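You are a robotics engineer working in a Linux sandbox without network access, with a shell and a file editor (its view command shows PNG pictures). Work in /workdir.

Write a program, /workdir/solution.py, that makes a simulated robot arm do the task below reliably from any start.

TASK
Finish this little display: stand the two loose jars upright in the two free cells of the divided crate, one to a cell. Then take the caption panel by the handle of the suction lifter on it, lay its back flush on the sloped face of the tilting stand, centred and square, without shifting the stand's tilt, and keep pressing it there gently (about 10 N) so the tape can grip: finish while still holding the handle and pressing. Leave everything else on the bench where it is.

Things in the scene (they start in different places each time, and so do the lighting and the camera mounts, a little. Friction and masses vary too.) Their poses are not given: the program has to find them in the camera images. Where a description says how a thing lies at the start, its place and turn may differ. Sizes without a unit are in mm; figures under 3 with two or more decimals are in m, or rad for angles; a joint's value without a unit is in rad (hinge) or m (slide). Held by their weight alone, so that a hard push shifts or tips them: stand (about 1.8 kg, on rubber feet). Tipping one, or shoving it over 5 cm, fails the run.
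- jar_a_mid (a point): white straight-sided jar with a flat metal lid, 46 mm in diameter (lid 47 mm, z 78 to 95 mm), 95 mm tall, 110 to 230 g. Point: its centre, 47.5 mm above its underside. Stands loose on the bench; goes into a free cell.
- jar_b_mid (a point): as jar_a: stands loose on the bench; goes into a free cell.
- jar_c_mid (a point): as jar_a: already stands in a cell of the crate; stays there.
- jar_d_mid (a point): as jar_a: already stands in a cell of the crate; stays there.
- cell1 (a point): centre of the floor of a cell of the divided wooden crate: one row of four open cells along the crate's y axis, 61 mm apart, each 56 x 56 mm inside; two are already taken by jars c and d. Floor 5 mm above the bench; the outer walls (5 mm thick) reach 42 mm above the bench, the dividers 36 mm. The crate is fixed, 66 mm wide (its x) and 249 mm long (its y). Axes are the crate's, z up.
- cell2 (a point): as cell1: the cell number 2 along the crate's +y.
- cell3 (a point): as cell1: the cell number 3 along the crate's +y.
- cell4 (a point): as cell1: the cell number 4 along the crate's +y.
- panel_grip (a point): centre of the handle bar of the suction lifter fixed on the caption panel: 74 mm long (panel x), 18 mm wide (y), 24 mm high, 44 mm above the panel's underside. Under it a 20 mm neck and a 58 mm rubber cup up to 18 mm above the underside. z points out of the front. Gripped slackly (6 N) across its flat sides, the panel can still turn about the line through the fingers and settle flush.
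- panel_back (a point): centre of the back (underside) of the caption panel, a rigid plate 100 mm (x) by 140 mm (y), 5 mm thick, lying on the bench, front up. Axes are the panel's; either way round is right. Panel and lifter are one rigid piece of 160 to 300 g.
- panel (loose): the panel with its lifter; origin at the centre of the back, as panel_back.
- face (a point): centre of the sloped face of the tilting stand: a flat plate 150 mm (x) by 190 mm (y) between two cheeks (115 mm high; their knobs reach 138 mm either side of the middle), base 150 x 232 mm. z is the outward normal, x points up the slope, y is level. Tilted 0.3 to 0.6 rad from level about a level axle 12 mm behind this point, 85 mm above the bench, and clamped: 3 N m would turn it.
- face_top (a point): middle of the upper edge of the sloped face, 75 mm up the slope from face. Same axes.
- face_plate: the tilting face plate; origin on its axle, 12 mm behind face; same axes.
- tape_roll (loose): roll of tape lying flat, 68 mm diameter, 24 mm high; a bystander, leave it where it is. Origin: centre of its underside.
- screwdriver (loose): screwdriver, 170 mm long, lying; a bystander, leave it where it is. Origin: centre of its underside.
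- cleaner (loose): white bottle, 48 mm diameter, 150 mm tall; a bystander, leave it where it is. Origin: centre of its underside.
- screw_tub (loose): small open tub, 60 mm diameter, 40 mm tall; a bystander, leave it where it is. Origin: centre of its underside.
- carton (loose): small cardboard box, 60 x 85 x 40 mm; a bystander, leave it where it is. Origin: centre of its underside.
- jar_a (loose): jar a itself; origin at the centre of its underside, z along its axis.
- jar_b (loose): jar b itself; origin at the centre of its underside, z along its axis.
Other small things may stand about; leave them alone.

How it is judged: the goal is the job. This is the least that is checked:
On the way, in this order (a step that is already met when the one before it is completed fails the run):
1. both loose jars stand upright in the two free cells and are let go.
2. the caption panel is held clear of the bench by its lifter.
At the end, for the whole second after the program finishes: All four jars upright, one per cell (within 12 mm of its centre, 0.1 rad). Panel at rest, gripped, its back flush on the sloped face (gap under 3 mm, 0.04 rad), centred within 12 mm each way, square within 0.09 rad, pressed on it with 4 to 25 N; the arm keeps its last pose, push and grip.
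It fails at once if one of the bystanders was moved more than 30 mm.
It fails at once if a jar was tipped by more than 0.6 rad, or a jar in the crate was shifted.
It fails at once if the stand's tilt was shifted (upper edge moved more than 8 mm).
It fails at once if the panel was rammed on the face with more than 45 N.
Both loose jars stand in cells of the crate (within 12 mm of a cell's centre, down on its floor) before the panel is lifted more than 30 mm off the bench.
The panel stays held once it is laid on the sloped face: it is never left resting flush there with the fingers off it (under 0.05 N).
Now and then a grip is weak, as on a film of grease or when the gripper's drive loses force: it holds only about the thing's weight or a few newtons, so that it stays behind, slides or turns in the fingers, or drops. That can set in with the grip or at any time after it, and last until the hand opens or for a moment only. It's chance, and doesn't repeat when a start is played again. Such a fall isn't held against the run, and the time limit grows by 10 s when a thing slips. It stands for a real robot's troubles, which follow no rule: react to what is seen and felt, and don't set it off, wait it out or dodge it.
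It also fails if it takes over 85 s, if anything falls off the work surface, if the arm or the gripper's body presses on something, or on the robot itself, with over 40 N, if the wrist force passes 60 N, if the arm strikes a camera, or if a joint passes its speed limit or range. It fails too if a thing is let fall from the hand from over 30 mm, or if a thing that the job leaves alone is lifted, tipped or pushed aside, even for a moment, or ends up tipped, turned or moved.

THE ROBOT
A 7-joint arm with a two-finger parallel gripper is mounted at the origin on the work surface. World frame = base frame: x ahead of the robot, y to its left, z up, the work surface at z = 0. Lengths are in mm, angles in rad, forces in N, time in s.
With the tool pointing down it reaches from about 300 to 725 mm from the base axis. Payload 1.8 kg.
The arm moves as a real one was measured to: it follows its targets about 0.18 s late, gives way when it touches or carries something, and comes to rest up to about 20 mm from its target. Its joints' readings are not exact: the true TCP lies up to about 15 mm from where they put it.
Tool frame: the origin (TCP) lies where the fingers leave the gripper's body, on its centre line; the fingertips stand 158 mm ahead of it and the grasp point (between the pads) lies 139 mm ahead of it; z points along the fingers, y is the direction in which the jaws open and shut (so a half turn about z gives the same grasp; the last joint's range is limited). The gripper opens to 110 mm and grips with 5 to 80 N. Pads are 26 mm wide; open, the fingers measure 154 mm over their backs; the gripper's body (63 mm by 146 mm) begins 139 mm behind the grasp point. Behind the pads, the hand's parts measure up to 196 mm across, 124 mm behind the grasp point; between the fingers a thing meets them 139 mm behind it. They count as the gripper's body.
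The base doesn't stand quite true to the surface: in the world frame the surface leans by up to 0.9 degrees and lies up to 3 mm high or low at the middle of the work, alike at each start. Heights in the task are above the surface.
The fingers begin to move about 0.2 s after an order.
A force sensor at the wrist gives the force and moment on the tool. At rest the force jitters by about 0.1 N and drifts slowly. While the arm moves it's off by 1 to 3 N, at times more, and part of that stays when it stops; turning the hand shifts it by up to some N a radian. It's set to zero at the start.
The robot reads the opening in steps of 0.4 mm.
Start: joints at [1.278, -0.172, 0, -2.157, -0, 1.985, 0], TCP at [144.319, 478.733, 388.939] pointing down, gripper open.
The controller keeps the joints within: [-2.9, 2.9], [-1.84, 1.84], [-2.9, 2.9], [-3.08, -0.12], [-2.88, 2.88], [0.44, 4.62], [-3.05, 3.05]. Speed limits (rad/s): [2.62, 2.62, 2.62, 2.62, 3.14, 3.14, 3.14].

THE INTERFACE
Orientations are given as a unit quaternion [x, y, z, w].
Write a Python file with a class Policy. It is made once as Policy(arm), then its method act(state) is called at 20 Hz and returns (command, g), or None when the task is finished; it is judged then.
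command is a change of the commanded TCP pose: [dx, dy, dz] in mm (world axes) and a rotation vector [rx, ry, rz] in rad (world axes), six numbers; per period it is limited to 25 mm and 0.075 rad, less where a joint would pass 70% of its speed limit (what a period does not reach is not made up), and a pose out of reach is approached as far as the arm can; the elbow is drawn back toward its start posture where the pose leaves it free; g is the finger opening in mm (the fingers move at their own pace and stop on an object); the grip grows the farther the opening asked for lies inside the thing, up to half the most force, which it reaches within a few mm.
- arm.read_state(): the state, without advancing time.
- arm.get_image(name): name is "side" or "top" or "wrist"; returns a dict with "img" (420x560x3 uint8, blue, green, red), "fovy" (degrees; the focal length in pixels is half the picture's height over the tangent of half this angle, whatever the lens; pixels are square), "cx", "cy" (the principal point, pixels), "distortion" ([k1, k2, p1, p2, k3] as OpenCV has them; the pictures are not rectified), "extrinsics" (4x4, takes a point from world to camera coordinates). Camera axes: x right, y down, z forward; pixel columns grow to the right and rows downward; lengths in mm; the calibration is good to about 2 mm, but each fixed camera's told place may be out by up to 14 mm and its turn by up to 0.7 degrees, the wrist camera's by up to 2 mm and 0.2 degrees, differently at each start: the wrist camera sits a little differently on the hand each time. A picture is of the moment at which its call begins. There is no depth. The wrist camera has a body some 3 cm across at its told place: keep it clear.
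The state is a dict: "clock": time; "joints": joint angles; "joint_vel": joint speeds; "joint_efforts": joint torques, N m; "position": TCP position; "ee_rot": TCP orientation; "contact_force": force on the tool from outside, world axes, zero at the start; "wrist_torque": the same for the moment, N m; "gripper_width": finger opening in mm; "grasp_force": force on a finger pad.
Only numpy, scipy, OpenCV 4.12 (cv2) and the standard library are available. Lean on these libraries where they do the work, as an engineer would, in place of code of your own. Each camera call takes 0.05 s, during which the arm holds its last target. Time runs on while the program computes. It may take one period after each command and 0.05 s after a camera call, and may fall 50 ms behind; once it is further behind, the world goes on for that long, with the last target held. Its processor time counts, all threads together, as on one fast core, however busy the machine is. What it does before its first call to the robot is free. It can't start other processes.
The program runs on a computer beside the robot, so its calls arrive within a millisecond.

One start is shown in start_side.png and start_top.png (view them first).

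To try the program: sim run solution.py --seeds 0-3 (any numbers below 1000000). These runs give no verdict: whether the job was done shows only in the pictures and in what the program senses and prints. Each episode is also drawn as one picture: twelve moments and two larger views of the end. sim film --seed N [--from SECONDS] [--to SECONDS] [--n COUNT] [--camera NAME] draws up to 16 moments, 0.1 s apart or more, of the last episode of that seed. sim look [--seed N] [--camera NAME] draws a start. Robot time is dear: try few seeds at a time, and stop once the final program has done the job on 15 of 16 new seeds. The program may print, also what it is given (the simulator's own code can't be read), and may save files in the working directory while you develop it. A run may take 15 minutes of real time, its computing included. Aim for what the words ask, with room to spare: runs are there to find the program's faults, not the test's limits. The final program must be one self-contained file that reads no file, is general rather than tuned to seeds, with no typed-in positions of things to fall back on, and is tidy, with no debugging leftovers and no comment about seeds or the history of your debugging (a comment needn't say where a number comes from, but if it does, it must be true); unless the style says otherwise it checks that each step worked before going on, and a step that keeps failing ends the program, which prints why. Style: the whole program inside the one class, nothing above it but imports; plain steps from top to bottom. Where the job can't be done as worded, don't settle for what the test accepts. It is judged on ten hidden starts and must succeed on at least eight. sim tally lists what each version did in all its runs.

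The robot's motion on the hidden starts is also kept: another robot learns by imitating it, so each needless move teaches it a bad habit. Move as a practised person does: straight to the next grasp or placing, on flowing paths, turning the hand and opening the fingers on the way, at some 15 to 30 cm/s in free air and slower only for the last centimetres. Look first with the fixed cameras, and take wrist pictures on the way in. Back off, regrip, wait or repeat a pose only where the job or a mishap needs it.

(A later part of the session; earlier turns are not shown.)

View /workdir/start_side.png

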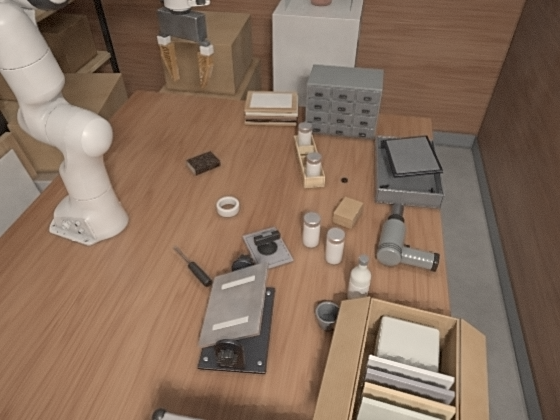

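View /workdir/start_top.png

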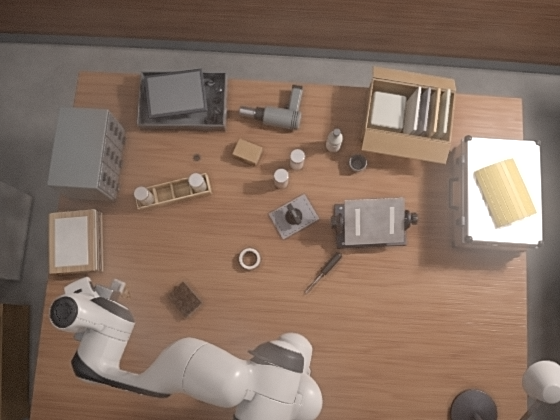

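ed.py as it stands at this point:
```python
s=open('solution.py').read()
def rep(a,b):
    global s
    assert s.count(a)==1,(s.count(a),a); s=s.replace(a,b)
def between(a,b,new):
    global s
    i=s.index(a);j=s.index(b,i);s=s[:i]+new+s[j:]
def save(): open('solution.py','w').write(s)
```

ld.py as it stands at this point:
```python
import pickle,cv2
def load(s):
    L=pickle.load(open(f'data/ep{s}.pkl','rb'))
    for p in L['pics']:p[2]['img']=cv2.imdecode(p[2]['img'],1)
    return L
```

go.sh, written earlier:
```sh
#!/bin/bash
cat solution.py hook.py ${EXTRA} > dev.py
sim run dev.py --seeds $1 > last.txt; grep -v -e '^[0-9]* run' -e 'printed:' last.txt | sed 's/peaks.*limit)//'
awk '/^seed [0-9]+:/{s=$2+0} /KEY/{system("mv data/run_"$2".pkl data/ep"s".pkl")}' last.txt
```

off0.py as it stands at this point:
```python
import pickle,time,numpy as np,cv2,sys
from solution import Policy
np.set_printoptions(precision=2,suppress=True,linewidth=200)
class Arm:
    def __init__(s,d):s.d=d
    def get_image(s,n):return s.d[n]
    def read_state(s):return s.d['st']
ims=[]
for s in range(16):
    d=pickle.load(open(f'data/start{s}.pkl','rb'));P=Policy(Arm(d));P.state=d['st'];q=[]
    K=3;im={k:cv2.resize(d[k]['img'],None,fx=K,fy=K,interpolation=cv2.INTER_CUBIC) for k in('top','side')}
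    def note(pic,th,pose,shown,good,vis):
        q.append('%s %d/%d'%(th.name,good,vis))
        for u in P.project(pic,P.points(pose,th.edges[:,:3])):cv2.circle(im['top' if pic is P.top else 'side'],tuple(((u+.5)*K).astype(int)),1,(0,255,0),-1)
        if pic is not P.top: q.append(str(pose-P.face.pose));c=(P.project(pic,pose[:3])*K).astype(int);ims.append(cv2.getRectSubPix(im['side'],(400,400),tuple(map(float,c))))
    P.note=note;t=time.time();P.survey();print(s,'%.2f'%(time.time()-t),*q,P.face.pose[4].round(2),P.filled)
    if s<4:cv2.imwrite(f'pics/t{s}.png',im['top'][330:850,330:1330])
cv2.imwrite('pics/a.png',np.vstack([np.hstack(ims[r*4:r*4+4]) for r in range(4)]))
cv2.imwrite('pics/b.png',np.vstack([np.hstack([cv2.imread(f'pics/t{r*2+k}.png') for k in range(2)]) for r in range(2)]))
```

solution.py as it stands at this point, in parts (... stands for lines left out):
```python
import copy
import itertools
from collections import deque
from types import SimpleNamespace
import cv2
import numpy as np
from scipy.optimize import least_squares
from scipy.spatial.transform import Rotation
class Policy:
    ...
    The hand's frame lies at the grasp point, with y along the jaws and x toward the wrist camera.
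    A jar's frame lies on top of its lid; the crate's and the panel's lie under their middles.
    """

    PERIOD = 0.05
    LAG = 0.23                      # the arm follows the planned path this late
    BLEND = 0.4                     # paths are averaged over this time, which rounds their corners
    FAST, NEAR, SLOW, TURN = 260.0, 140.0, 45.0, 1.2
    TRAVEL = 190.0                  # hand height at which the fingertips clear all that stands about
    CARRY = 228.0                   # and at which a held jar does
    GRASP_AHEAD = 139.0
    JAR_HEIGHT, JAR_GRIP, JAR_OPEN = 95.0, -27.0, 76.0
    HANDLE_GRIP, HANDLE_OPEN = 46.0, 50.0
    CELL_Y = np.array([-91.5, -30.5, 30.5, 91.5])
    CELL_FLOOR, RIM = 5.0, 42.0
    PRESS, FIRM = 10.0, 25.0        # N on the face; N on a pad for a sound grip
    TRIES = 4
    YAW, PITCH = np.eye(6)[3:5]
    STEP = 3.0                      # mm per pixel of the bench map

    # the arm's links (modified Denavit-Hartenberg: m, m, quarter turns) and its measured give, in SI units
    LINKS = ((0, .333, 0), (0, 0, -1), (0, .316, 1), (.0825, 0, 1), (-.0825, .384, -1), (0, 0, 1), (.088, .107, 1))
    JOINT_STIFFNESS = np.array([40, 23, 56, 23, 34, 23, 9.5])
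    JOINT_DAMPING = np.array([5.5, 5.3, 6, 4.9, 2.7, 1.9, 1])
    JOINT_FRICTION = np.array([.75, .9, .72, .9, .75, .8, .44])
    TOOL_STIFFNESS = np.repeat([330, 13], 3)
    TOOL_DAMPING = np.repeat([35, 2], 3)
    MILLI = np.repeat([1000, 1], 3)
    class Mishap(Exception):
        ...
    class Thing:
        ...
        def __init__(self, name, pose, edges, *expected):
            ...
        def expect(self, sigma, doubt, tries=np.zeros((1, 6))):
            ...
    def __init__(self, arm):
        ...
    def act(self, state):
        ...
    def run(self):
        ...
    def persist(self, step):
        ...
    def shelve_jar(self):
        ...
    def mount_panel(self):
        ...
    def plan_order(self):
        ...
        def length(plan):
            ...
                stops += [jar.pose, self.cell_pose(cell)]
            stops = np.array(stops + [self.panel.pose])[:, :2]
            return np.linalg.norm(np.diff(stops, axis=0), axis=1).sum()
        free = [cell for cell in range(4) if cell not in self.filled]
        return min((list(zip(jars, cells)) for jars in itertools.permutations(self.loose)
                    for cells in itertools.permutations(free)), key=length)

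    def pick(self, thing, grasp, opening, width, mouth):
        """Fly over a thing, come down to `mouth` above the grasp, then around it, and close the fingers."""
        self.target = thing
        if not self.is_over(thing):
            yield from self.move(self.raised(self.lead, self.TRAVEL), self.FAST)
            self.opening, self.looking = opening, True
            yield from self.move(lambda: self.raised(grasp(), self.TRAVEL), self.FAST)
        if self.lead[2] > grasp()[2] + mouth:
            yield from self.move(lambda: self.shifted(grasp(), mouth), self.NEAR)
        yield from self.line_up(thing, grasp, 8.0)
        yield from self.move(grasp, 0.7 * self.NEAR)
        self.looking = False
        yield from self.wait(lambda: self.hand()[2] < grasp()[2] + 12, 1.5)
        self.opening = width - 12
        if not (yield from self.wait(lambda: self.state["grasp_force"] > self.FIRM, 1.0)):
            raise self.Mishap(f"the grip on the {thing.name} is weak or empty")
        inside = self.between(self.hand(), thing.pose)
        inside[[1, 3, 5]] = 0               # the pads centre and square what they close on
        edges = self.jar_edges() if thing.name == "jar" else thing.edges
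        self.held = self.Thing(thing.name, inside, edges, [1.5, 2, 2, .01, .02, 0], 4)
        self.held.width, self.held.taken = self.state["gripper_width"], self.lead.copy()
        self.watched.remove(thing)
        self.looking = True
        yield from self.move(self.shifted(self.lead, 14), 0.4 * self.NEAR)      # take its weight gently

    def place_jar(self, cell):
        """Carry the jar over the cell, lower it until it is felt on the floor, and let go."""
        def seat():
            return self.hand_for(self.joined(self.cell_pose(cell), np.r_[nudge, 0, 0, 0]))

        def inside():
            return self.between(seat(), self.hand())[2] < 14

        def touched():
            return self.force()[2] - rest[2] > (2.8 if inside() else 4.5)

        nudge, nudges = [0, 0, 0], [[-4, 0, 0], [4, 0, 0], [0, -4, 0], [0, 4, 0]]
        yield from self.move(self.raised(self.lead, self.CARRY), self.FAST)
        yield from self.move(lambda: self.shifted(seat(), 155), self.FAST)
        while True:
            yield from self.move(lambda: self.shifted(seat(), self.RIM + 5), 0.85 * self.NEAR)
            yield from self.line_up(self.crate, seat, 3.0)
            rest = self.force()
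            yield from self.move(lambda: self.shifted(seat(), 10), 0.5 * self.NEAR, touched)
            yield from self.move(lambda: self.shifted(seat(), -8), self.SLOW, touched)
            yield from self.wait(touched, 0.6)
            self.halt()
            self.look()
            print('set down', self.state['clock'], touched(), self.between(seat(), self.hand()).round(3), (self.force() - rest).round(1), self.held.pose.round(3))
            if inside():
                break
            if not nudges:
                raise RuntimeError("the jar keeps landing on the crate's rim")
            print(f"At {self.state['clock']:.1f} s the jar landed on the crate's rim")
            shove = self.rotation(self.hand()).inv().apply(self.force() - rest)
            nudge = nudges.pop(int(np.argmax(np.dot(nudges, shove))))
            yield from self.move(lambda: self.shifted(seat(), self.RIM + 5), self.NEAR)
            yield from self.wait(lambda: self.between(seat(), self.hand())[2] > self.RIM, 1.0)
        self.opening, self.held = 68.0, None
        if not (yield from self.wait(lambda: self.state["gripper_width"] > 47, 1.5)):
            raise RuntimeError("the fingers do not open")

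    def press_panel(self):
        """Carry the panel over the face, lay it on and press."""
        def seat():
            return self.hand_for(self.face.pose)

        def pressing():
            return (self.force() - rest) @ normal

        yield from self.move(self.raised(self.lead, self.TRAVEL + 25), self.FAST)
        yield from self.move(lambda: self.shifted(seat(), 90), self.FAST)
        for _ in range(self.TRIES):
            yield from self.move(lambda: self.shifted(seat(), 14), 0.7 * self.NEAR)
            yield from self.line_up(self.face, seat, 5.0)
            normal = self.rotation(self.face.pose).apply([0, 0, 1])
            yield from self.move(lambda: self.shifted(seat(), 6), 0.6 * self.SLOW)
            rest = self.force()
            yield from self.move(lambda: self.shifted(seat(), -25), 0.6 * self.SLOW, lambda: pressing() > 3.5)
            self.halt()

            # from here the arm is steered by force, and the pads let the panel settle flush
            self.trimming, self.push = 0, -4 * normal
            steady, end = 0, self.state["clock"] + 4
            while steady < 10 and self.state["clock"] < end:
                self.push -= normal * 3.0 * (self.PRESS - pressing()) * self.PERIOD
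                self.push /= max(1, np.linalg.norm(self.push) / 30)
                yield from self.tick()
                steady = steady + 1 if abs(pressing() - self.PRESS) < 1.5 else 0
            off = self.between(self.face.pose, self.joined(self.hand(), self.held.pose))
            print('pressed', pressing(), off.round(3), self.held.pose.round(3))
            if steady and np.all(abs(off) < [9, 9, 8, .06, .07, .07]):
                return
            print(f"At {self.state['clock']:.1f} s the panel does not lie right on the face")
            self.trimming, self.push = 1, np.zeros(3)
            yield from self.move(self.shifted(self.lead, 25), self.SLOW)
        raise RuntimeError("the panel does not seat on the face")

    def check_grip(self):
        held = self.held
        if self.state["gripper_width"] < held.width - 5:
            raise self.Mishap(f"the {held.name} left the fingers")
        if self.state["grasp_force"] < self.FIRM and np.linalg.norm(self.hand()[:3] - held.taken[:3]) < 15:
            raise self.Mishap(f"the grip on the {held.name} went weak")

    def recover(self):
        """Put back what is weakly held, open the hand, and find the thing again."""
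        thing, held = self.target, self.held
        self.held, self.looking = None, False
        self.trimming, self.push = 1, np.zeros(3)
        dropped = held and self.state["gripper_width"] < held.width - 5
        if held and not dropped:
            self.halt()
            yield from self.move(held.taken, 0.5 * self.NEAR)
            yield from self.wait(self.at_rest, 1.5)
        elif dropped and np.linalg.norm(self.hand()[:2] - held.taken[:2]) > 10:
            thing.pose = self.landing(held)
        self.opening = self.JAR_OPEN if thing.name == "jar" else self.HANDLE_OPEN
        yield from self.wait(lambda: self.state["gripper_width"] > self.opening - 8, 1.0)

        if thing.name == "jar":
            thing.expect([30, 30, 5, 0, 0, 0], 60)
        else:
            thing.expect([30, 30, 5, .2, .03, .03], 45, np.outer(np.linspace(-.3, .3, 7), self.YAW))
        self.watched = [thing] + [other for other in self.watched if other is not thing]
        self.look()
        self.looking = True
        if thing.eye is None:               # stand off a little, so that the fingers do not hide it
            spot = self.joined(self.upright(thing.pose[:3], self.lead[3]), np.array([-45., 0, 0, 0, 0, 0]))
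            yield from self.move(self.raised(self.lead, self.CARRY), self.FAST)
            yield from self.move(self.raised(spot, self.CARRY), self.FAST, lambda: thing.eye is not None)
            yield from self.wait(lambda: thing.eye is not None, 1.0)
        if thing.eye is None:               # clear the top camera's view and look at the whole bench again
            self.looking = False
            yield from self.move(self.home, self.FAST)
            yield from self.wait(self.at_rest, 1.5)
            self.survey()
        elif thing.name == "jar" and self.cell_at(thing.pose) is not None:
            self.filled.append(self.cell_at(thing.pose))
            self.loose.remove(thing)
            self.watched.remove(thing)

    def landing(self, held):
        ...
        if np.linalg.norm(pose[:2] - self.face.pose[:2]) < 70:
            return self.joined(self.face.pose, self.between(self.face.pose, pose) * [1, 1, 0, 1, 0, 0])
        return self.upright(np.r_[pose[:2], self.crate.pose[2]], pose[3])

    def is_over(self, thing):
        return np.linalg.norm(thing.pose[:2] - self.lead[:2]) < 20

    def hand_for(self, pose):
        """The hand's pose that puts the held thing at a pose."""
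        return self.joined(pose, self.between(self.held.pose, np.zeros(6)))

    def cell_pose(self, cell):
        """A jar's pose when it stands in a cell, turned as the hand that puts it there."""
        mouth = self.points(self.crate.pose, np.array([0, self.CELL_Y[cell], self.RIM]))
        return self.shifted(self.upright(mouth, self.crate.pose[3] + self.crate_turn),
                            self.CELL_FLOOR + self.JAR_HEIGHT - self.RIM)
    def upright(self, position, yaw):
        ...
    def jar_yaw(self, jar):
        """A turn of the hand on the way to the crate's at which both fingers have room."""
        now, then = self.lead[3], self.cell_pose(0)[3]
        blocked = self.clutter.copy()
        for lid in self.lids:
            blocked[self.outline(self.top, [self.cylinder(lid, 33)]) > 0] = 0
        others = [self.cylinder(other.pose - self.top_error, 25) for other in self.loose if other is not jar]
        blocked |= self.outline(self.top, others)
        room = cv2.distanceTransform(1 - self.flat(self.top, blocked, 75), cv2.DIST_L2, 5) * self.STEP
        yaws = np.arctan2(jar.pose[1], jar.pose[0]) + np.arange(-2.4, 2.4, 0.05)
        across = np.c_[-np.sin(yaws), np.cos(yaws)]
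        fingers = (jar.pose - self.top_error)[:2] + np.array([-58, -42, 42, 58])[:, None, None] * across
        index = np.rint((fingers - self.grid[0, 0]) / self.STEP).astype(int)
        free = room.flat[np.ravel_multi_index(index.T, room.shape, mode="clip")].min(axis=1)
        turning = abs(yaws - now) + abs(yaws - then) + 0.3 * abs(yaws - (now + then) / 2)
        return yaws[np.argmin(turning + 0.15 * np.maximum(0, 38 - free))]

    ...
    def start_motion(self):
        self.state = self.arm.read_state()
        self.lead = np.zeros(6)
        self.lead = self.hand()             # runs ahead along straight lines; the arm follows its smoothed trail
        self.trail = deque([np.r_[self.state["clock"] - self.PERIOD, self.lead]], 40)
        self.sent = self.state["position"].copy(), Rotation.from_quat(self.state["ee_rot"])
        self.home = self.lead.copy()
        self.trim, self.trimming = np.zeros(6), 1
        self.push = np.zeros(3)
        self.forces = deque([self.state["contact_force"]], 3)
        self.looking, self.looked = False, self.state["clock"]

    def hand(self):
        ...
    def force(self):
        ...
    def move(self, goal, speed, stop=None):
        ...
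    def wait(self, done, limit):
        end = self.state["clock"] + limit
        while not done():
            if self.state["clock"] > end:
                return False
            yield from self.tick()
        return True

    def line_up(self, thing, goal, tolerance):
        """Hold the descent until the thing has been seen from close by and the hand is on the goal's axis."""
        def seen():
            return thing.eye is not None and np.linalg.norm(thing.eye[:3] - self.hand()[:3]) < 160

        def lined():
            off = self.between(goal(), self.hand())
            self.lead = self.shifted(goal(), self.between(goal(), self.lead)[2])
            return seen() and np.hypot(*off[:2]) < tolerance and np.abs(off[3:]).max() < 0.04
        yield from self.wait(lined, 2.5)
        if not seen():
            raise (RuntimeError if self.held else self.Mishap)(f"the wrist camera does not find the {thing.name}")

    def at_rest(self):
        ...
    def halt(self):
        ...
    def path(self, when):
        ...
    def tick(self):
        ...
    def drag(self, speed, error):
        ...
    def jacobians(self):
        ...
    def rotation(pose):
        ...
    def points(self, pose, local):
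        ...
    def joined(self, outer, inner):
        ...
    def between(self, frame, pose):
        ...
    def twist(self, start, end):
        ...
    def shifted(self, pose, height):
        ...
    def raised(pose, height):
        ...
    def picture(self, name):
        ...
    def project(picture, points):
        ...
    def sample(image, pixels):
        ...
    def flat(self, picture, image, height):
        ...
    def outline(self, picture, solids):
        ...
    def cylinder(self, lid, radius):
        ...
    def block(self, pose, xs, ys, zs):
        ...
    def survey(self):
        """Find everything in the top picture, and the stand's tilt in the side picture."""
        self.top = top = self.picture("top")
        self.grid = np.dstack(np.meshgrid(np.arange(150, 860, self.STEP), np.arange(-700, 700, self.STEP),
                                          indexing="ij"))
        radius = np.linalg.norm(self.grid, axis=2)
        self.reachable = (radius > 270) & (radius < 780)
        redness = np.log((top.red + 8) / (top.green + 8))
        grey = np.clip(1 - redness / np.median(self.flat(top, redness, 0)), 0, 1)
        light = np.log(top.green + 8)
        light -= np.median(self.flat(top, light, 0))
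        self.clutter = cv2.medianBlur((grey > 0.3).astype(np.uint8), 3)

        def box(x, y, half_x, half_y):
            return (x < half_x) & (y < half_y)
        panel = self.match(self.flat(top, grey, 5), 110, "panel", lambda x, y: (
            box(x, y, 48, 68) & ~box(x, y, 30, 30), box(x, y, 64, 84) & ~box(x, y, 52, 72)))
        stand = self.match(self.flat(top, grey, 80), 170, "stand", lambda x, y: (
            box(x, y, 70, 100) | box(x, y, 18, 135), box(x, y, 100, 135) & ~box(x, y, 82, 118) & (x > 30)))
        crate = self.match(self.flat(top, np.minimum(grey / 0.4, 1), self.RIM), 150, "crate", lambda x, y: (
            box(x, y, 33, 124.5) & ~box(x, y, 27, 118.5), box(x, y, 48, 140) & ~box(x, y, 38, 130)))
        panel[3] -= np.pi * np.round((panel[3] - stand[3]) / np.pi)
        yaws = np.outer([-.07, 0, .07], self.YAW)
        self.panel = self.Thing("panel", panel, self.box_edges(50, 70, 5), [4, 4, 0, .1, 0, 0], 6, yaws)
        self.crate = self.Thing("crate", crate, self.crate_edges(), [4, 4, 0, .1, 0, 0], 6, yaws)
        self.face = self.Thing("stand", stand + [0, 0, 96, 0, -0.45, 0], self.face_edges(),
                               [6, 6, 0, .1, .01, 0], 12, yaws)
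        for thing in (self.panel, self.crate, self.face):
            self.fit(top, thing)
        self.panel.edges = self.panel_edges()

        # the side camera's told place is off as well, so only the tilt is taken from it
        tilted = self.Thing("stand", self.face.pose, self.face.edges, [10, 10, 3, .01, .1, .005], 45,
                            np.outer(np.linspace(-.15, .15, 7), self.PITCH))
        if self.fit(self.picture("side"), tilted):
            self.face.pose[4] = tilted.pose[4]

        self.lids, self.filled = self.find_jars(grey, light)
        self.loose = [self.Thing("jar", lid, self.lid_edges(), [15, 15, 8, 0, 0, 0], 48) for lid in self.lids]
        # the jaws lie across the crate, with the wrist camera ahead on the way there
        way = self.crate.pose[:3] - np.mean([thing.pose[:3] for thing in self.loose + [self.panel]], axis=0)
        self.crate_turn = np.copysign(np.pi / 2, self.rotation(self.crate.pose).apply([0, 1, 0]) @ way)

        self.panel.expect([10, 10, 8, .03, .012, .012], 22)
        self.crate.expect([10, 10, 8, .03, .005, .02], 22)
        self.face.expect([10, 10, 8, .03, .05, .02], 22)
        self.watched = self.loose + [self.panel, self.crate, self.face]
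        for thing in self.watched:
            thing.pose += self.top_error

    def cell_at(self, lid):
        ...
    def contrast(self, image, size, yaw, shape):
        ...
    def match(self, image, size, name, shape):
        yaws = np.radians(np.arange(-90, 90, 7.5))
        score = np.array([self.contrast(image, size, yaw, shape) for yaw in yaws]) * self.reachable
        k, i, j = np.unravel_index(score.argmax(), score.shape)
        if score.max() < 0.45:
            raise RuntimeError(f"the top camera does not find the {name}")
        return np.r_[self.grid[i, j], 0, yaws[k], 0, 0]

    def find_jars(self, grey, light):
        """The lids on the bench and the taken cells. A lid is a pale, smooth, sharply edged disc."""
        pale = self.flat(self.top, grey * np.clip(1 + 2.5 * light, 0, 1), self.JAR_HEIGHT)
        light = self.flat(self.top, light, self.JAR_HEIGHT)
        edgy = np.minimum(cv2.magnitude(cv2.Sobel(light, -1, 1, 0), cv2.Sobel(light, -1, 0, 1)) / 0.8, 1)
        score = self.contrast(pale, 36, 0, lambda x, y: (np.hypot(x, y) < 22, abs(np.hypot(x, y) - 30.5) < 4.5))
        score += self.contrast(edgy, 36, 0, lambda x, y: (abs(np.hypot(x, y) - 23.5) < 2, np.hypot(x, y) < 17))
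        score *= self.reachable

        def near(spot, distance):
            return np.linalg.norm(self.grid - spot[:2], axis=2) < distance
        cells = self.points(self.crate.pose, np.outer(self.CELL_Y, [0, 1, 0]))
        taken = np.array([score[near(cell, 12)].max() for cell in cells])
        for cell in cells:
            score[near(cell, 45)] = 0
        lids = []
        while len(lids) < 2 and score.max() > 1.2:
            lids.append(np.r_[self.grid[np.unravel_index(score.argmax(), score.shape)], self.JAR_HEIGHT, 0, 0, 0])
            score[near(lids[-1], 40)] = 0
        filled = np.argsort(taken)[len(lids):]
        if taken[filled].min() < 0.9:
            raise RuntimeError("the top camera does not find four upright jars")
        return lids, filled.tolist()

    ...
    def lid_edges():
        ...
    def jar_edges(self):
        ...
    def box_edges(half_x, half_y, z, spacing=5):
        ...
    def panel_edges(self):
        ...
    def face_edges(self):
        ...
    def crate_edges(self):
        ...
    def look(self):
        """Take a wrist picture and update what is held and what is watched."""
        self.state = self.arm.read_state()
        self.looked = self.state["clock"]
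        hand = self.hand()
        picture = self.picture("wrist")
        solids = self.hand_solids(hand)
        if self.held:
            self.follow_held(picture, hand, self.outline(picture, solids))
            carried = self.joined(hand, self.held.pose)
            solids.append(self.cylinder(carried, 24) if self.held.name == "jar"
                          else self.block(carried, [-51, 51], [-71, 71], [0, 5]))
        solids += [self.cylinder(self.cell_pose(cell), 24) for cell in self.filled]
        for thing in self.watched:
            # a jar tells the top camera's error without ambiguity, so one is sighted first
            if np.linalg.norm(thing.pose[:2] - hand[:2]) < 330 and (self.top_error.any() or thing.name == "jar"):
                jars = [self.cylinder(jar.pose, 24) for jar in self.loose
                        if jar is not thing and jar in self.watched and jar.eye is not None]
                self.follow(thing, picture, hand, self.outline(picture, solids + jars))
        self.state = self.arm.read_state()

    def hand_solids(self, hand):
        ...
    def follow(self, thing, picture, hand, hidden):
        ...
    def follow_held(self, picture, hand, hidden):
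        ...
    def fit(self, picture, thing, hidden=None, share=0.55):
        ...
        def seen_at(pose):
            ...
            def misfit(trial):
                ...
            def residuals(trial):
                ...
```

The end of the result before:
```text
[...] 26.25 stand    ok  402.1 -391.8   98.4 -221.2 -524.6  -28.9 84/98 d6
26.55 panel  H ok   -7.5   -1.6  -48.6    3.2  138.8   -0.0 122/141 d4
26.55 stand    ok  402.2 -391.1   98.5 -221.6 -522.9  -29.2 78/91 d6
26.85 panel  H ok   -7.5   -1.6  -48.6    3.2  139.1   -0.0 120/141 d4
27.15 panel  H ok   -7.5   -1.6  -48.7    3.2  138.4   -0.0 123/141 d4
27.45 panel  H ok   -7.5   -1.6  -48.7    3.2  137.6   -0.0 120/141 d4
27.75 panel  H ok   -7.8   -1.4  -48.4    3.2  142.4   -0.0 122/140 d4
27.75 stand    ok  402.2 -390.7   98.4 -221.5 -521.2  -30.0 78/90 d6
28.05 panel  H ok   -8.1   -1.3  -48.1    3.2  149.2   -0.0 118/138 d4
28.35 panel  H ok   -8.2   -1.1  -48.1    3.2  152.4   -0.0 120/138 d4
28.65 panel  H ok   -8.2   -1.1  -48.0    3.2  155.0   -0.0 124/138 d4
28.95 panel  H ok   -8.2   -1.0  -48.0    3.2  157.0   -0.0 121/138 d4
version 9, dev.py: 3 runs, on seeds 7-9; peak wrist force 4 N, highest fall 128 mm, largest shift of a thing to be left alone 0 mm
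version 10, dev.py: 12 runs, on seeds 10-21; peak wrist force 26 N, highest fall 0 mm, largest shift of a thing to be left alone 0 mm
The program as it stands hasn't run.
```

```bash
cd /workdir; python3 show.py 15 lL 25.2 27.7 | cut -c1-160; python3 show.py 12 lL 12.1 14.2 | cut -c1-160
```

```text
25.23   420  -325   153   -91  -582   -20 |   -1.8    4.0   -4.9     1    20    -3 |    1.3   -1.7   -2.3 | 6 16.3 40.0 press_panel:203 move:348
25.27   421  -325   149   -90  -580   -22 |   -2.7    3.7   -5.3     2    23    -5 |    1.0   -0.9   -2.1 | 6 16.3 40.0 press_panel:203 move:348
25.32   422  -326   146   -89  -579   -24 |   -3.3    3.1   -5.3     2    24    -7 |   -0.0   -2.0   -1.8 | 6 16.3 40.0 press_panel:205 move:348
25.38   423  -326   144   -89  -579   -26 |   -3.6    2.3   -5.1     2    24    -9 |    0.4   -2.4   -1.7 | 6 16.3 40.0 press_panel:205 move:348
25.48   425  -327   140   -89  -583   -28 |   -3.7    1.5   -4.3     2    21   -10 |    1.0   -2.0   -1.7 | 6 16.3 40.0 press_panel:205 move:348
25.52   426  -327   140   -89  -586   -27 |   -3.4    1.7   -3.5     2    18    -9 |    0.9   -1.8   -1.5 | 6 16.3 40.0 press_panel:205 move:348
25.57   427  -327   139   -88  -588   -27 |   -3.3    1.8   -2.7     3    17    -9 |    0.5   -1.7   -1.1 | 6 16.3 40.0 press_panel:205 move:348
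25.62   428  -327   139   -89  -590   -26 |   -3.2    1.8   -1.9     2    15    -8 |   -0.1   -1.7   -1.4 | 6 16.3 40.0 press_panel:205 move:348
25.68   429  -327   138   -89  -592   -25 |   -2.9    1.5   -1.3     2    12    -7 |    0.2   -1.8   -1.7 | 6 16.3 40.0 press_panel:205 move:348
25.77   431  -327   137   -90  -597   -23 |   -2.4    1.2   -0.4     1     9    -5 |    0.6   -2.1   -1.4 | 6 16.3 40.0 press_panel:205 move:348
25.82   432  -327   136   -91  -598   -22 |   -2.3    1.2   -0.1     1     7    -4 |    0.5   -2.1   -1.4 | 6 16.3 40.0 press_panel:205 move:348
25.88   432  -327   136   -91  -599   -21 |   -2.4    1.3    0.2     0     6    -3 |    0.1   -1.8   -1.2 | 6 16.3 40.0 press_panel:205 move:348
25.93   433  -327   135   -91  -600   -21 |   -2.4    1.3    0.4    -0     6    -3 |    0.2   -2.0   -1.2 | 6 16.3 40.0 press_panel:205 move:348
25.98   434  -327   134   -91  -601   -20 |   -2.3    1.3    0.4    -0     5    -2 |    0.8   -1.9   -1.4 | 6 16.3 40.0 press_panel:205 move:348
26.07   435  -329   133   -92  -605   -21 |   -2.5    0.1    2.1    -1     1    -3 |  -16.0    5.1   17.6 | 6 16.3 40.0 mount_panel:113 press_panel:214
26.12   436  -330   134   -93  -608   -21 |   -2.1   -1.3    2.6    -2    -2    -3 |  -11.4    2.6   13.5 | 6 16.3 40.0 mount_panel:113 press_panel:214
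26.18   436  -331   134   -94  -611   -20 |   -1.8   -2.4    2.9    -3    -4    -2 |   -9.8    1.7   11.7 | 6 16.3 40.0 mount_panel:113 press_panel:214
26.23   436  -331   134   -96  -611   -19 |   -1.9   -2.5    3.1    -5    -5    -1 |   -4.1   -1.4    2.9 | 6 16.3 40.0 mount_panel:113 press_panel:214
26.27   436  -331   134   -96  -611   -19 |   -1.9   -2.4    3.2    -5    -5    -1 |   -1.9   -2.2    1.1 | 6 16.3 40.0 mount_panel:113 press_panel:214
26.38   436  -331   134   -98  -611   -18 |   -1.5   -2.0    3.4    -7    -5    -0 |   -1.6   -2.1    0.6 | 6 16.3 40.0 mount_panel:113 press_panel:214
26.43   437  -331   135   -99  -612   -17 |   -1.4   -1.8    3.5    -8    -5     1 |   -1.8   -2.2    0.9 | 6 16.3 40.0 mount_panel:113 press_panel:214
26.48   437  -331   135  -100  -612   -17 |   -1.3   -1.7    3.6    -9    -5     1 |   -1.8   -2.3    1.1 | 6 16.3 40.0 mount_panel:113 press_panel:214
26.52   437  -330   135  -101  -612   -17 |   -1.2   -1.6    3.6   -10    -5     1 |   -2.1   -2.4    1.6 | 6 16.3 40.0 mount_panel:113 press_panel:214
26.57   437  -330   135  -102  -611   -16 |   -1.2   -1.6    3.5   -11    -5     2 |   -2.4   -2.7    2.4 | 6 16.3 40.0 mount_panel:113 press_panel:214
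26.68   437  -330   134  -104  -611   -15 |   -1.2   -1.5    3.5   -13    -5     3 |   -3.0   -2.8    3.8 | 6 16.3 40.0 mount_panel:113 press_panel:214
26.73   437  -330   134  -105  -611   -15 |   -1.2   -1.4    3.5   -14    -5     3 |   -3.2   -2.7    4.4 | 6 16.3 40.0 mount_panel:113 press_panel:214
26.77   437  -330   134  -106  -611   -14 |   -1.2   -1.4    3.4   -15    -4     4 |   -3.1   -2.9    4.5 | 6 16.3 40.0 mount_panel:113 press_panel:214
26.82   437  -330   134  -106  -611   -14 |   -1.2   -1.3    3.4   -15    -4     4 |   -3.3   -2.8    5.2 | 6 16.3 40.0 mount_panel:113 press_panel:214
26.88   437  -330   134  -107  -611   -14 |   -1.2   -1.3    3.4   -15    -4     4 |   -3.5   -2.9    5.5 | 6 16.3 40.0 mount_panel:113 press_panel:214
26.98   437  -330   134  -107  -611   -14 |   -1.3   -1.2    3.4   -16    -4     4 |   -3.5   -3.0    6.0 | 6 16.3 40.0 mount_panel:113 press_panel:214
27.02   437  -330   134  -107  -611   -14 |   -1.3   -1.2    3.3   -16    -4     4 |   -3.6   -3.1    6.1 | 6 16.3 40.0 mount_panel:113 press_panel:214
27.07   437  -330   134  -107  -611   -14 |   -1.3   -1.1    3.3   -16    -4     4 |   -3.8   -3.1    6.3 | 6 16.3 40.0 mount_panel:113 press_panel:214
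27.12   437  -330   134  -107  -611   -14 |   -1.3   -1.1    3.3   -16    -4     4 |   -3.7   -3.1    6.5 | 6 16.3 40.0 mount_panel:113 press_panel:214
27.18   437  -330   134  -107  -611   -14 |   -1.3   -1.1    3.3   -16    -4     4 |   -3.9   -3.2    6.6 | 6 16.3 40.0 mount_panel:113 press_panel:214
27.27   437  -330   134  -108  -611   -14 |   -1.3   -1.0    3.3   -17    -5     4 |   -3.9   -3.1    6.8 | 6 16.3 40.0 mount_panel:113 press_panel:214
27.32   437  -330   134  -108  -611   -14 |   -1.4   -1.0    3.3   -17    -5     4 |   -4.0   -3.2    7.0 | 6 16.3 40.0 mount_panel:113 press_panel:214
27.38   437  -330   134  -108  -611   -14 |   -1.4   -0.9    3.3   -17    -5     4 |   -3.8   -3.1    6.9 | 6 16.3 40.0 mount_panel:113 press_panel:214
27.43   437  -330   134  -108  -611   -14 |   -1.4   -0.9    3.2   -17    -5     4 |   -3.9   -3.2    6.9 | 6 16.3 40.0 mount_panel:113 press_panel:214
27.48   437  -330   134  -108  -611   -14 |   -1.4   -0.9    3.2   -17    -5     4 |   -4.0   -3.1    6.9 | 6 16.3 40.0 mount_panel:113 press_panel:214
27.57   437  -330   134  -108  -611   -14 |   -1.4   -0.8    3.2   -17    -5     4 |   -4.0   -3.0    6.9 | 6 16.3 40.0
12.13   638  -163    76 -2648    -0    34 |   -0.1   -0.8   -0.6     5    -2     1 |    2.2   -0.1   -0.1 | 34 76.0 0.0 pick:141 wait:355
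12.18   638  -162    74 -2648    -1    33 |   -0.3   -0.6   -0.8     5    -3     1 |    1.8   -0.5   -0.7 | 34 76.0 0.0 pick:141 wait:355
12.23   637  -162    73 -2648    -2    33 |   -0.7   -0.5   -0.6     5    -4    -0 |    1.3   -0.4   -0.8 | 34 66.9 0.0 pick:141 wait:355
12.28   637  -162    73 -2648    -2    33 |   -0.7   -0.5   -0.1     5    -4    -0 |    1.8   -0.4    0.5 | 34 49.9 0.0 pick:141 wait:355
12.33   637  -162    73 -2648    -2    32 |   -0.6   -0.4    0.1     5    -4    -0 |    1.7   -0.6   -0.2 | 34 42.7 40.0 pick:150 move:348
12.43   637  -162    73 -2648    -2    32 |   -0.6   -0.5    0.1     4    -4    -0 |    1.4   -0.4   -0.1 | 34 42.7 40.0 pick:150 move:348
12.48   637  -162    73 -2648    -2    32 |   -0.6   -0.4    0.1     4    -4    -0 |    1.5   -0.2   -0.0 | 34 42.7 40.0 pick:150 move:348
12.53   637  -162    73 -2648    -2    32 |   -0.6   -0.4   -0.0     4    -4    -0 |    1.5   -0.2   -0.1 | 76 44.2 12.4 recover:245 wait:355
12.58   637  -162    73 -2649    -2    33 |   -0.6   -0.4    0.1     4    -3    -0 |    1.3   -0.1   -0.8 | 76 44.6 10.5 recover:245 wait:355
12.63   637  -162    73 -2649    -2    33 |   -0.5   -0.4    0.2     4    -3    -0 |    1.4   -0.2   -0.6 | 76 44.6 10.3 recover:245 wait:355
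12.68   637  -162    73 -2649    -2    32 |   -0.5   -0.3    0.2     4    -3    -0 |    1.1   -0.2   -0.2 | 76 44.6 10.3 recover:245 wait:355
12.73   637  -162    73 -2649    -2    32 |   -0.6   -0.4    0.2     3    -3    -1 |    1.1   -0.1   -0.1 | 76 44.6 10.3 recover:245 wait:355
12.78   637  -162    73 -2649    -1    32 |   -0.6   -0.4    0.1     3    -3    -1 |    1.5   -0.0    0.1 | 76 53.7 0.0 recover:245 wait:355
12.83   637  -162    73 -2649    -1    32 |   -0.5   -0.3    0.1     3    -3    -1 |    1.3   -0.0   -0.1 | 76 67.3 0.0 recover:245 wait:355
12.93   637  -162    73 -2649    -1    32 |   -0.5   -0.2    0.1     3    -3    -1 |    1.5    0.0   -0.2 | 34 74.8 0.0 pick:141 wait:355
12.98   637  -162    73 -2650    -1    32 |   -0.5   -0.2    0.1     3    -2    -1 |    1.7    0.1    0.0 | 34 75.6 0.0 pick:141 wait:355
13.03   637  -162    73 -2650    -1    32 |   -0.5   -0.1    0.1     2    -2    -1 |    1.6   -0.0   -0.0 | 34 76.0 0.0 pick:141 wait:355
13.08   638  -162    73 -2651    -1    31 |   -0.5    0.0    0.1     1    -2    -1 |    1.4   -0.2    0.1 | 34 76.0 0.0 pick:141 wait:355
13.13   638  -161    73 -2653    -1    31 |   -0.5    0.1    0.1    -0    -2    -2 |    1.4    0.1    0.0 | 34 76.0 0.0 pick:141 wait:355
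13.18   638  -161    73 -2653    -1    31 |   -0.4    0.2    0.1    -1    -2    -2 |    1.4   -0.0   -0.0 | 34 66.9 0.0 pick:141 wait:355
13.23   638  -161    73 -2653    -0    31 |   -0.4    0.3    0.1    -0    -2    -2 |    1.5   -0.2    0.1 | 34 49.9 0.0 pick:141 wait:355
13.28   638  -161    73 -2653    -0    31 |   -0.3    0.3    0.1    -0    -2    -2 |    1.3   -0.4    0.8 | 34 42.7 40.0 pick:150 move:348
13.38   638  -161    73 -2653    -0    31 |   -0.4    0.1    0.2    -0    -2    -2 |    1.2   -0.2    0.2 | 34 42.7 40.0 pick:150 move:348
13.43   638  -161    73 -2653    -0    31 |   -0.5   -0.1    0.2    -0    -2    -2 |    1.2   -0.3    0.2 | 34 42.7 40.0 pick:150 move:348
13.48   638  -161    73 -2653    -0    31 |   -0.5   -0.2    0.1    -0    -1    -2 |    1.1   -0.2    0.1 | 34 42.7 40.0 pick:150 move:348
13.53   638  -161    73 -2653     0    31 |   -0.5   -0.3   -0.2    -0    -1    -2 |    1.3   -0.3   -1.2 | 34 42.7 40.0 place_jar:164 move:348
13.58   638  -161    73 -2652     0    31 |   -0.5   -0.3   -0.9     0    -1    -2 |    1.5   -0.2   -1.9 | 34 42.7 40.0 place_jar:164 move:348
13.68   638  -160    74 -2652     0    31 |   -0.3    0.2   -2.9     1    -1    -2 |    1.2   -0.2   -2.6 | 34 42.7 40.0 place_jar:164 move:348
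13.73   638  -160    75 -2651     0    31 |   -0.3    0.5   -3.9     1    -1    -3 |    1.2   -0.6   -2.4 | 34 42.7 40.0 place_jar:164 move:348
13.78   638  -159    76 -2651     0    30 |   -0.1    0.7   -5.6     1    -1    -3 |    1.5   -0.3   -3.2 | 34 42.7 40.0 place_jar:164 move:348
13.83   638  -159    80 -2651    -0    29 |   -0.1    0.8   -7.4     2    -2    -4 |    1.6   -0.3   -3.4 | 34 42.7 40.0 place_jar:164 move:348
13.88   638  -159    85 -2651    -1    29 |    0.1    0.8   -8.8     1    -3    -5 |    2.0   -0.6   -2.5 | 34 42.7 40.0 place_jar:164 move:348
13.98   639  -159   101 -2652    -1    28 |    1.1    0.6   -9.2     1    -3    -6 |    1.8    0.3   -3.7 | 34 42.7 40.0 place_jar:164 move:348
14.03   640  -159   112 -2652    -1    28 |    1.7    0.5   -8.7     1    -2    -5 |    2.4   -0.2   -2.1 | 34 42.7 40.0 place_jar:164 move:348
14.08   641  -160   123 -2652     2    30 |    2.6    0.4   -8.7     0     0    -4 |    3.3   -0.6   -2.6 | 34 42.7 40.0 place_jar:165 move:348
14.13   641  -160   135 -2653     2    30 |    2.7    0.4   -9.1    -0     1    -3 |    3.3   -0.5   -3.0 | 34 42.7 40.0 place_jar:165 move:348
14.18   641  -159   149 -2653     2    29 |    2.4    0.6   -8.5    -1     0    -4 |    2.7   -0.2   -3.0 | 34 42.7 40.0 place_jar:165 move:348
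```

```bash
cd /workdir; python3 - <<'E'
from ed import *
between("    def pick(self","    def recover",'''    def pick(self, thing, grasp, opening, width, mouth):
        """Fly over a thing, come down to `mouth` above the grasp, then around it, and close the fingers."""
        def over():
            return self.raised(grasp(), self.TRAVEL)

        def gate():
            return self.shifted(grasp(), mouth)

        self.target, self.looking = thing, True
        if not self.is_over(thing):
            yield from self.move(self.raised(self.lead, self.TRAVEL), self.FAST)
            yield from self.move(over, self.FAST, lambda: self.hand()[2] > self.TRAVEL - 50)
            self.opening = opening
            yield from self.move(over, self.FAST)
        mouth = min(mouth, self.lead[2] - grasp()[2])
        yield from self.move(gate, self.NEAR)
        yield from self.line_up(thing, gate, 8.0)
        yield from self.move(grasp, 0.7 * self.NEAR)
        self.looking = False
        yield from self.wait(lambda: self.hand()[2] < grasp()[2] + 12, 1.5)
        self.opening = width - 12
        if not (yield from self.wait(lambda: self.state["grasp_force"] > self.FIRM, 1.0)):
            raise self.Mishap(f"the grip on the {thing.name} is weak or empty")

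        inside = self.between(self.hand(), thing.pose)
        inside[[1, 3, 5]] = 0               # the pads centre and square what they close on
        edges = self.jar_edges() if thing.name == "jar" else thing.edges
        self.held = self.Thing(thing.name, inside, edges, [1.5, 2, 2, .01, .02, 0], 4)
        self.held.width, self.held.taken, self.held.weak = self.state["gripper_width"], self.lead.copy(), 0
        self.watched.remove(thing)
        self.looking, self.push = True, np.array([0, 0, self.WEIGHT])
        yield from self.move(self.shifted(self.lead, 10), 0.5 * self.NEAR)      # take its weight gently

    def place_jar(self, cell):
        """Carry the jar over the cell, lower it until it is felt on the floor, and let go."""
        def seat():
            return self.hand_for(self.joined(self.cell_pose(cell), np.r_[nudge, 0, 0, 0]))

        def above(height):
            # the joints misread the hand's tilt more than its travel: go plumb from where the cell was last seen
            pose = seat()
            sighted = 0 if self.crate.eye is None else self.crate.eye[2] - pose[2]
            return np.r_[self.shifted(pose, sighted)[:2], pose[2] + height, pose[3:]]

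        def inside():
            return self.hand()[2] - seat()[2] < 14

        def touched():
            return self.force()[2] - rest[2] > (2.8 if inside() else 4.5)

        nudge, nudges = [0, 0, 0], [[-4, 0, 0], [4, 0, 0], [0, -4, 0], [0, 4, 0]]
        yield from self.move(self.raised(self.lead, self.CARRY), self.FAST)
        yield from self.move(lambda: self.raised(above(0), self.CARRY), self.FAST)
        yield from self.move(lambda: above(self.RIM + 5), 0.85 * self.NEAR)
        while True:
            yield from self.line_up(self.crate, lambda: above(self.RIM + 5), 3.0)
            rest = self.force()
            yield from self.move(lambda: above(8), 0.5 * self.NEAR, touched)
            yield from self.move(lambda: above(-8), self.SLOW, touched)
            yield from self.wait(touched, 0.6)
            self.halt()
            self.look()
            print('set down', self.state['clock'], touched(), self.between(seat(), self.hand()).round(3), (self.force() - rest).round(1), self.held.pose.round(3))
            if inside():
                break
            if not nudges:
                raise RuntimeError("the jar keeps landing on the crate's rim")
            print(f"At {self.state['clock']:.1f} s the jar landed on the crate's rim")
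            shove = self.rotation(self.hand()).inv().apply(self.force() - rest)
            nudge = nudges.pop(int(np.argmax(np.dot(nudges, shove))))
            yield from self.move(lambda: above(self.RIM + 5), 0.5 * self.NEAR)
            yield from self.wait(self.at_rest, 1.0)
        self.opening, self.held, self.push = 68.0, None, np.zeros(3)
        if not (yield from self.wait(lambda: self.state["gripper_width"] > 47, 1.5)):
            raise RuntimeError("the fingers do not open")

    def press_panel(self):
        """Carry the panel over the face, lay it on and press."""
        def above(height):
            # the hand makes up for a panel that has turned in the fingers, unless it swings freely there
            turned = self.held.pose[4]
            kept = 0 if self.held.weak > 3 else np.clip(turned, -0.25, 0.25)
            settled = self.joined((kept - turned) * self.PITCH, self.held.pose)
            return self.hand_for(self.shifted(self.face.pose, height), settled)

        def pressing():
            return (self.force() - rest) @ normal

        yield from self.move(self.raised(self.lead, self.TRAVEL + 25), self.FAST)
        yield from self.move(lambda: above(90), self.FAST)
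        for _ in range(self.TRIES):
            yield from self.move(lambda: above(16), 0.7 * self.NEAR)
            yield from self.line_up(self.face, lambda: above(16), 5.0)
            normal = self.rotation(self.face.pose).apply([0, 0, 1])
            yield from self.move(lambda: above(5), self.SLOW)
            rest = self.force()
            yield from self.move(lambda: above(-25), 0.4 * self.SLOW, lambda: pressing() > 3.5)
            self.halt()

            # from here the arm is steered by force, and the pads let the panel settle flush
            carrying = self.push
            self.trimming, self.push = 0, carrying - 5 * normal
            steady, end = 0, self.state["clock"] + 4
            while steady < 10 and self.state["clock"] < end:
                self.push -= normal * 3.0 * (self.PRESS - pressing()) * self.PERIOD
                self.push /= max(1, np.linalg.norm(self.push) / 30)
                yield from self.tick()
                steady = steady + 1 if abs(pressing() - self.PRESS) < 1.5 else 0
            off = self.between(self.face.pose, self.joined(self.hand(), self.held.pose))
            print('pressed', pressing(), off.round(3), self.held.pose.round(3))
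            if steady and np.all(abs(off) < [9, 9, 6, .06, .05, .05]):
                return
            print(f"At {self.state['clock']:.1f} s the panel does not lie right on the face")
            self.trimming, self.push = 1, carrying
            yield from self.move(self.shifted(self.lead, 16), self.SLOW)
            yield from self.wait(self.at_rest, 1.0)
        raise RuntimeError("the panel does not seat on the face")

    def check_grip(self):
        """A weak grip is renewed while the thing is still over its place; further on it is carried and watched."""
        held = self.held
        if self.state["gripper_width"] < held.width - 5:
            raise self.Mishap(f"the {held.name} left the fingers")
        held.weak = held.weak + 1 if self.state["grasp_force"] < self.FIRM else 0
        away = self.hand() - held.taken
        if np.hypot(*away[:2]) < 15 and held.weak > (0 if away[2] < 15 else 3):
            raise self.Mishap(f"the grip on the {held.name} went weak")

''')
rep("""            self.halt()
            yield from self.move(held.taken, 0.5 * self.NEAR)
""","""            if self.hand()[2] < held.taken[2] + 15:
                self.halt()
            yield from self.move(lambda: np.r_[held.taken[:2], self.lead[2], held.taken[3:]], self.FAST)
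            yield from self.move(held.taken, 0.7 * self.NEAR)
""")
rep('''    def hand_for(self, pose):
        """The hand's pose that puts the held thing at a pose."""
        return self.joined(pose, self.between(self.held.pose, np.zeros(6)))
''','''    def hand_for(self, pose, in_hand):
        """The hand's pose that puts a held thing at a pose."""
        return self.joined(pose, self.between(in_hand, np.zeros(6)))
''')
rep("np.r_[nudge, 0, 0, 0]))","np.r_[nudge, 0, 0, 0]), self.held.pose)")
rep("260.0, 140.0, 45.0, 1.2","260.0, 140.0, 35.0, 1.2")
rep("    PRESS, FIRM = 10.0, 25.0        # N on the face; N on a pad for a sound grip\n","    PRESS, FIRM, WEIGHT = 10.0, 32.0, 2.0       # N: on the face, on a pad in a sound grip, of a held thing\n")
rep("np.maximum(0, 38 - free)","np.maximum(0, 32 - free)")
between("    def line_up","        yield from self.wait(lined",'''    def line_up(self, thing, gate, tolerance):
        """Hold the lead at a gate until the thing has been seen from close by and the hand is on the gate's axis."""
        def seen():
            return thing.eye is not None and np.linalg.norm(thing.eye[:3] - self.hand()[:3]) < 160

        def lined():
            self.lead = gate()
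            off = self.between(self.lead, self.hand())
            return seen() and np.hypot(*off[:2]) < tolerance and np.abs(off[3:]).max() < 0.04
''')
rep("""        hand = self.hand()
        picture = self.picture("wrist")
""","""        hand = self.hand()
        # a jar tells the top camera's error without ambiguity, so one is sighted first
        nearby = [thing for thing in self.watched if np.linalg.norm(thing.pose[:2] - hand[:2]) < 330
                  and (self.top_error.any() or thing.name == "jar")]
        if not (nearby or self.held):
            return
        picture = self.picture("wrist")
""")
between("        for thing in self.watched:\n            # a jar tells","        self.state = self.arm.read_state()\n\n    def hand_solids","""        for thing in nearby:
            jars = [self.cylinder(jar.pose, 24) for jar in self.loose
                    if jar is not thing and jar in self.watched and jar.eye is not None]
            self.follow(thing, picture, hand, self.outline(picture, solids + jars))
""")
save()
E
cat > marg.py <<'E'
import pickle,numpy as np,sys,os,re
from ld import load
src=open('solution.py').read()
src=src.replace("        if score.max() < 0.45:","        s2=score.max(0)*(np.linalg.norm(self.grid-self.grid[i,j],axis=2)>110);print(name,'%.2f %.2f'%(score.max(),s2.max()),self.grid[np.unravel_index(s2.argmax(),s2.shape)],end=' | ')\n        if score.max() < 0.45:")
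src=src.replace("            lids.append(np.r_[self.grid[np","            print('%.2f'%score.max(),end=' ')\n            lids.append(np.r_[self.grid[np").replace("        filled = np.argsort","        print('next %.2f'%score.max(),np.sort(taken).round(2))\n        filled = np.argsort")
exec(src)
class Arm:
    def __init__(s,d):s.d=d
    def get_image(s,n):return s.d[n]
for s in map(int,sys.argv[1:]):
    if os.path.exists(f'data/start{s}.pkl'):d=pickle.load(open(f'data/start{s}.pkl','rb'))
    else:L=load(s);d={p[1]:p[2] for p in L['pics'][:2]}
    print(s,end=' ');Policy(Arm(d)).survey()
E
python3 marg.py $(seq 0 21)
```

```text
0 panel 0.84 0.40 [ 738. -124.] | stand 0.71 0.44 [153. 590.] | crate 0.87 0.41 [450. -67.] | 1.53 1.52 next 0.98 [0.37 0.38 1.41 1.44]
1 panel 0.68 0.42 [390. 317.] | stand 0.88 0.54 [150. 647.] | crate 0.86 0.42 [ 471. -109.] | 1.55 1.55 next 1.10 [0.25 0.35 1.28 1.44]
2 panel 0.73 0.38 [ 450. -268.] | stand 0.77 0.40 [459. -37.] | crate 0.81 0.41 [ 486. -331.] | 1.50 1.33 next 0.90 [0.03 0.16 1.41 1.49]
3 panel 0.78 0.43 [420. 485.] | stand 0.83 0.58 [150. 581.] | crate 0.69 0.47 [441. 398.] | 1.56 1.51 next 0.96 [0.09 0.18 1.46 1.46]
4 panel 0.81 0.35 [ 495. -169.] | stand 0.70 0.53 [150. 620.] | crate 0.81 0.40 [459. 281.] | 1.51 1.48 next 1.06 [0.26 0.27 1.29 1.48]
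5 panel 0.74 0.39 [ 519. -370.] | stand 0.72 0.42 [153. 593.] | crate 0.73 0.41 [588. 311.] | 1.56 1.54 next 0.91 [0.19 0.25 1.41 1.44]
6 panel 0.69 0.36 [180. 551.] | stand 0.71 0.46 [150. 596.] | crate 0.76 0.36 [ 537. -313.] | 1.61 1.48 next 0.89 [0.12 0.2  1.5  1.53]
7 panel 0.74 0.38 [492. 503.] | stand 0.76 0.43 [153. 584.] | crate 0.65 0.37 [528. 428.] | 1.61 1.54 next 1.12 [0.04 0.14 1.48 1.61]
8 panel 0.81 0.38 [ 498. -427.] | stand 0.81 0.47 [150. 581.] | crate 0.70 0.37 [ 507. -358.] | 1.61 1.60 next 1.00 [0.27 0.43 1.53 1.55]
9 panel 0.73 0.37 [462. 173.] | stand 0.78 0.43 [150. 596.] | crate 0.79 0.37 [498. 230.] | 1.47 1.42 next 0.89 [-0.01  0.13  1.12  1.22]
10 panel 0.70 0.36 [ 447. -223.] | stand 0.62 0.43 [150. 698.] | crate 0.82 0.44 [ 492. -280.] | 1.53 1.52 next 0.87 [0.15 0.28 1.43 1.54]
11 panel 0.80 0.37 [ 375. -295.] | stand 0.72 0.53 [150. 689.] | crate 0.77 0.40 [ 399. -361.] | 1.49 1.46 next 0.99 [0.3  0.46 1.34 1.51]
12 panel 0.84 0.42 [ 765. -124.] | stand 0.78 0.44 [552. -67.] | crate 0.91 0.43 [528. 263.] | 1.52 1.52 next 1.10 [0.24 0.33 1.3  1.32]
13 panel 0.76 0.35 [525. 275.] | stand 0.61 0.40 [474. -91.] | crate 0.73 0.40 [579. 329.] | 1.60 1.57 next 0.98 [0.02 0.03 1.45 1.6 ]
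14 panel 0.74 0.39 [618. 308.] | stand 0.82 0.54 [150. 698.] | crate 0.85 0.43 [420. 107.] | 1.56 1.53 next 0.98 [0.12 0.19 1.4  1.49]
15 panel 0.74 0.36 [ 498. -376.] | stand 0.72 0.51 [150. 659.] | crate 0.66 0.40 [ 510. -313.] | 1.53 1.43 next 0.92 [0.49 0.52 1.28 1.44]
16 panel 0.80 0.37 [492. 410.] | stand 0.78 0.54 [150. 581.] | crate 0.87 0.40 [ 432. -367.] | 1.52 1.45 next 0.94 [0.34 0.44 1.32 1.43]
17 panel 0.70 0.36 [ 513. -298.] | stand 0.74 0.56 [150. 698.] | crate 0.76 0.35 [495. 188.] | 1.60 1.59 next 0.94 [0.1  0.18 1.52 1.58]
18 panel 0.77 0.40 [561. 461.] | stand 0.81 0.43 [153. 617.] | crate 0.76 0.41 [570. 392.] | 1.52 1.49 next 0.92 [0.03 0.06 1.21 1.36]
19 panel 0.75 0.34 [498. 518.] | stand 0.69 0.41 [153. 599.] | crate 0.68 0.43 [534. 446.] | 1.59 1.58 next 0.88 [-0.    0.16  1.41  1.48]
20 panel 0.72 0.40 [429. 239.] | stand 0.84 0.58 [150. 581.] | crate 0.66 0.39 [462. 302.] | 1.54 1.51 next 0.91 [0.16 0.18 1.28 1.37]
21 panel 0.61 0.31 [516. 323.] | stand 0.63 0.39 [150. 602.] | crate 0.81 0.35 [513. 266.] | 1.50 1.49 next 0.87 [0.29 0.43 1.31 1.41]
```

```bash
cd /workdir; python3 - <<'E'
from ed import *
rep("self.reachable = (radius > 270) & (radius < 780)","self.reachable = (radius < 780) & (self.grid[..., 0] > 250)        # and not hidden by the arm")
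rep("taken[filled].min() < 0.9","taken[filled].min() < 0.8")
save()
E
cat > drop.py <<'E'

Base2 = Policy
class Policy(Base2):
    done = ()
    def cell_pose(s, cell):
        p = super().cell_pose(cell)
        return s.joined(p, np.array([6.5,0,0,0,0,0])) if s.held and len(s.loose)==2 and cell not in s.filled else p
    def act(s, st):
        r = super().act(st)
        if r is not None and s.held:
            d = s.hand()-s.held.taken
            key = s.held.name+str(len(s.loose))
            if key not in s.done and ((key=='jar1' and d[2]>12) or (key=='panel0' and d[2]>75)):
                s.done += (key,); s.until = st['clock']+(.9 if key=='jar1' else .3); s.w = 45.2 if key=='jar1' else 24; print('induced', key, st['clock'], s.hand().round())
        if r is not None and st['clock'] < getattr(s,'until',0) and r[1]<s.w: r = (r[0], s.w)
        return r
E
EXTRA=drop.py ./go.sh 7-9; sim tally | tail -2
```

```text
seed 7: ran (35.56 s, 0.51 s of it while the program computed)
  : {'wrist_N': 11.41, 'joint_speed': 0.33}
    set down 9.0417 True [-2.059 -0.06  -1.238 -0.003  0.002 -0.   ] [-1.6  1.8  7.7] [-0.849 -0.627 28.394 -0.    -0.003 -0.   ]
    induced jar1 12.7917 [ 638. -198.   87.   -2.   -0.    0.]
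    At 13.2 s the grip on the jar went weak
    set down 20.0917 True [ 0.637  0.763 -2.975 -0.    -0.002  0.002] [-1.1  0.1  4.3] [-2.568 -0.503 25.708 -0.     0.007  0.   ]
    induced panel0 24.5417 [571.   7. 121.  -1.  -0.  -0.]
    At 25.1 s the panel left the fingers
    pressed 9.701914180292965 [ 1.365  0.976 -1.097  0.003  0.013 -0.005] [ -1.159  -0.281 -45.254   0.003   0.034  -0.   ]
    Done: the jars stand in the crate and the panel is pressed on the stand
    KEY 993131 min grip (0, 24.8)
seed 8: ran (44.19 s, 0.89 s of it while the program computed)
  : {'wrist_N': 20.31, 'joint_speed': 0.34}
    At 5.5 s the grip on the jar went weak
    set down 11.4167 True [-1.863 -1.324  0.992 -0.001 -0.001 -0.001] [-0.8 -1.1  3.8] [-2.158 -0.748 27.561  0.     0.011 -0.   ]
    induced jar1 15.0167 [555.  48.  83.   2.   0.  -0.]
    At 15.4 s the grip on the jar went weak
    set down 22.5667 True [ 0.068 -1.36   3.828  0.002 -0.    -0.002] [-0.9 -0.6  4.7] [ 0.285 -0.701 24.052 -0.     0.004  0.   ]
    induced panel0 27.5167 [427. -44. 124.  -0.  -0.  -0.]
    At 28.1 s the panel left the fingers
    pressed 10.550183168652497 [ 1.527 -1.285 -0.686 -0.002  0.002 -0.01 ] [ -0.138  -0.318 -45.263   0.003  -0.005  -0.   ]
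    Done: the jars stand in the crate and the panel is pressed on the stand
    KEY 16803 min grip (0, 27.8)
seed 9: ran (41.66 s, 0.91 s of it while the program computed)
  : {'wrist_N': 10.55, 'joint_speed': 0.35}
    set down 9.4167 True [-1.828 -0.885 -0.282 -0.     0.003  0.   ] [-2.7  1.6  6.2] [-0.294 -2.18  27.856 -0.     0.002  0.   ]
    induced jar1 13.7167 [682.   8.  84.  -1.  -0.   0.]
    At 14.1 s the grip on the jar went weak
    set down 21.3167 True [ 0.322  0.496 -0.25  -0.004  0.003  0.002] [-1.1 -0.1  3.4] [-0.551 -2.108 24.704  0.     0.006 -0.   ]
    induced panel0 25.8667 [456. -13. 123.   0.  -0.  -0.]
    At 26.5 s the panel left the fingers
    pressed 9.996117514725002 [ 0.237  0.657 -1.044  0.002  0.016  0.002] [ -0.781  -1.862 -44.804   0.003   0.017  -0.   ]
    Done: the jars stand in the crate and the panel is pressed on the stand
    KEY 995086 min grip (0, 26.1)
seed 7 drawn, picture: /workdir/pics/film_45_7.png
seed 8 drawn, picture: /workdir/pics/film_45_8.png
seed 9 drawn, picture: /workdir/pics/film_45_9.png
version 11, dev.py: 3 runs, on seeds 7-9; peak wrist force 20 N, highest fall 108 mm, largest shift of a thing to be left alone 0 mm
The program as it stands hasn't run.
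```

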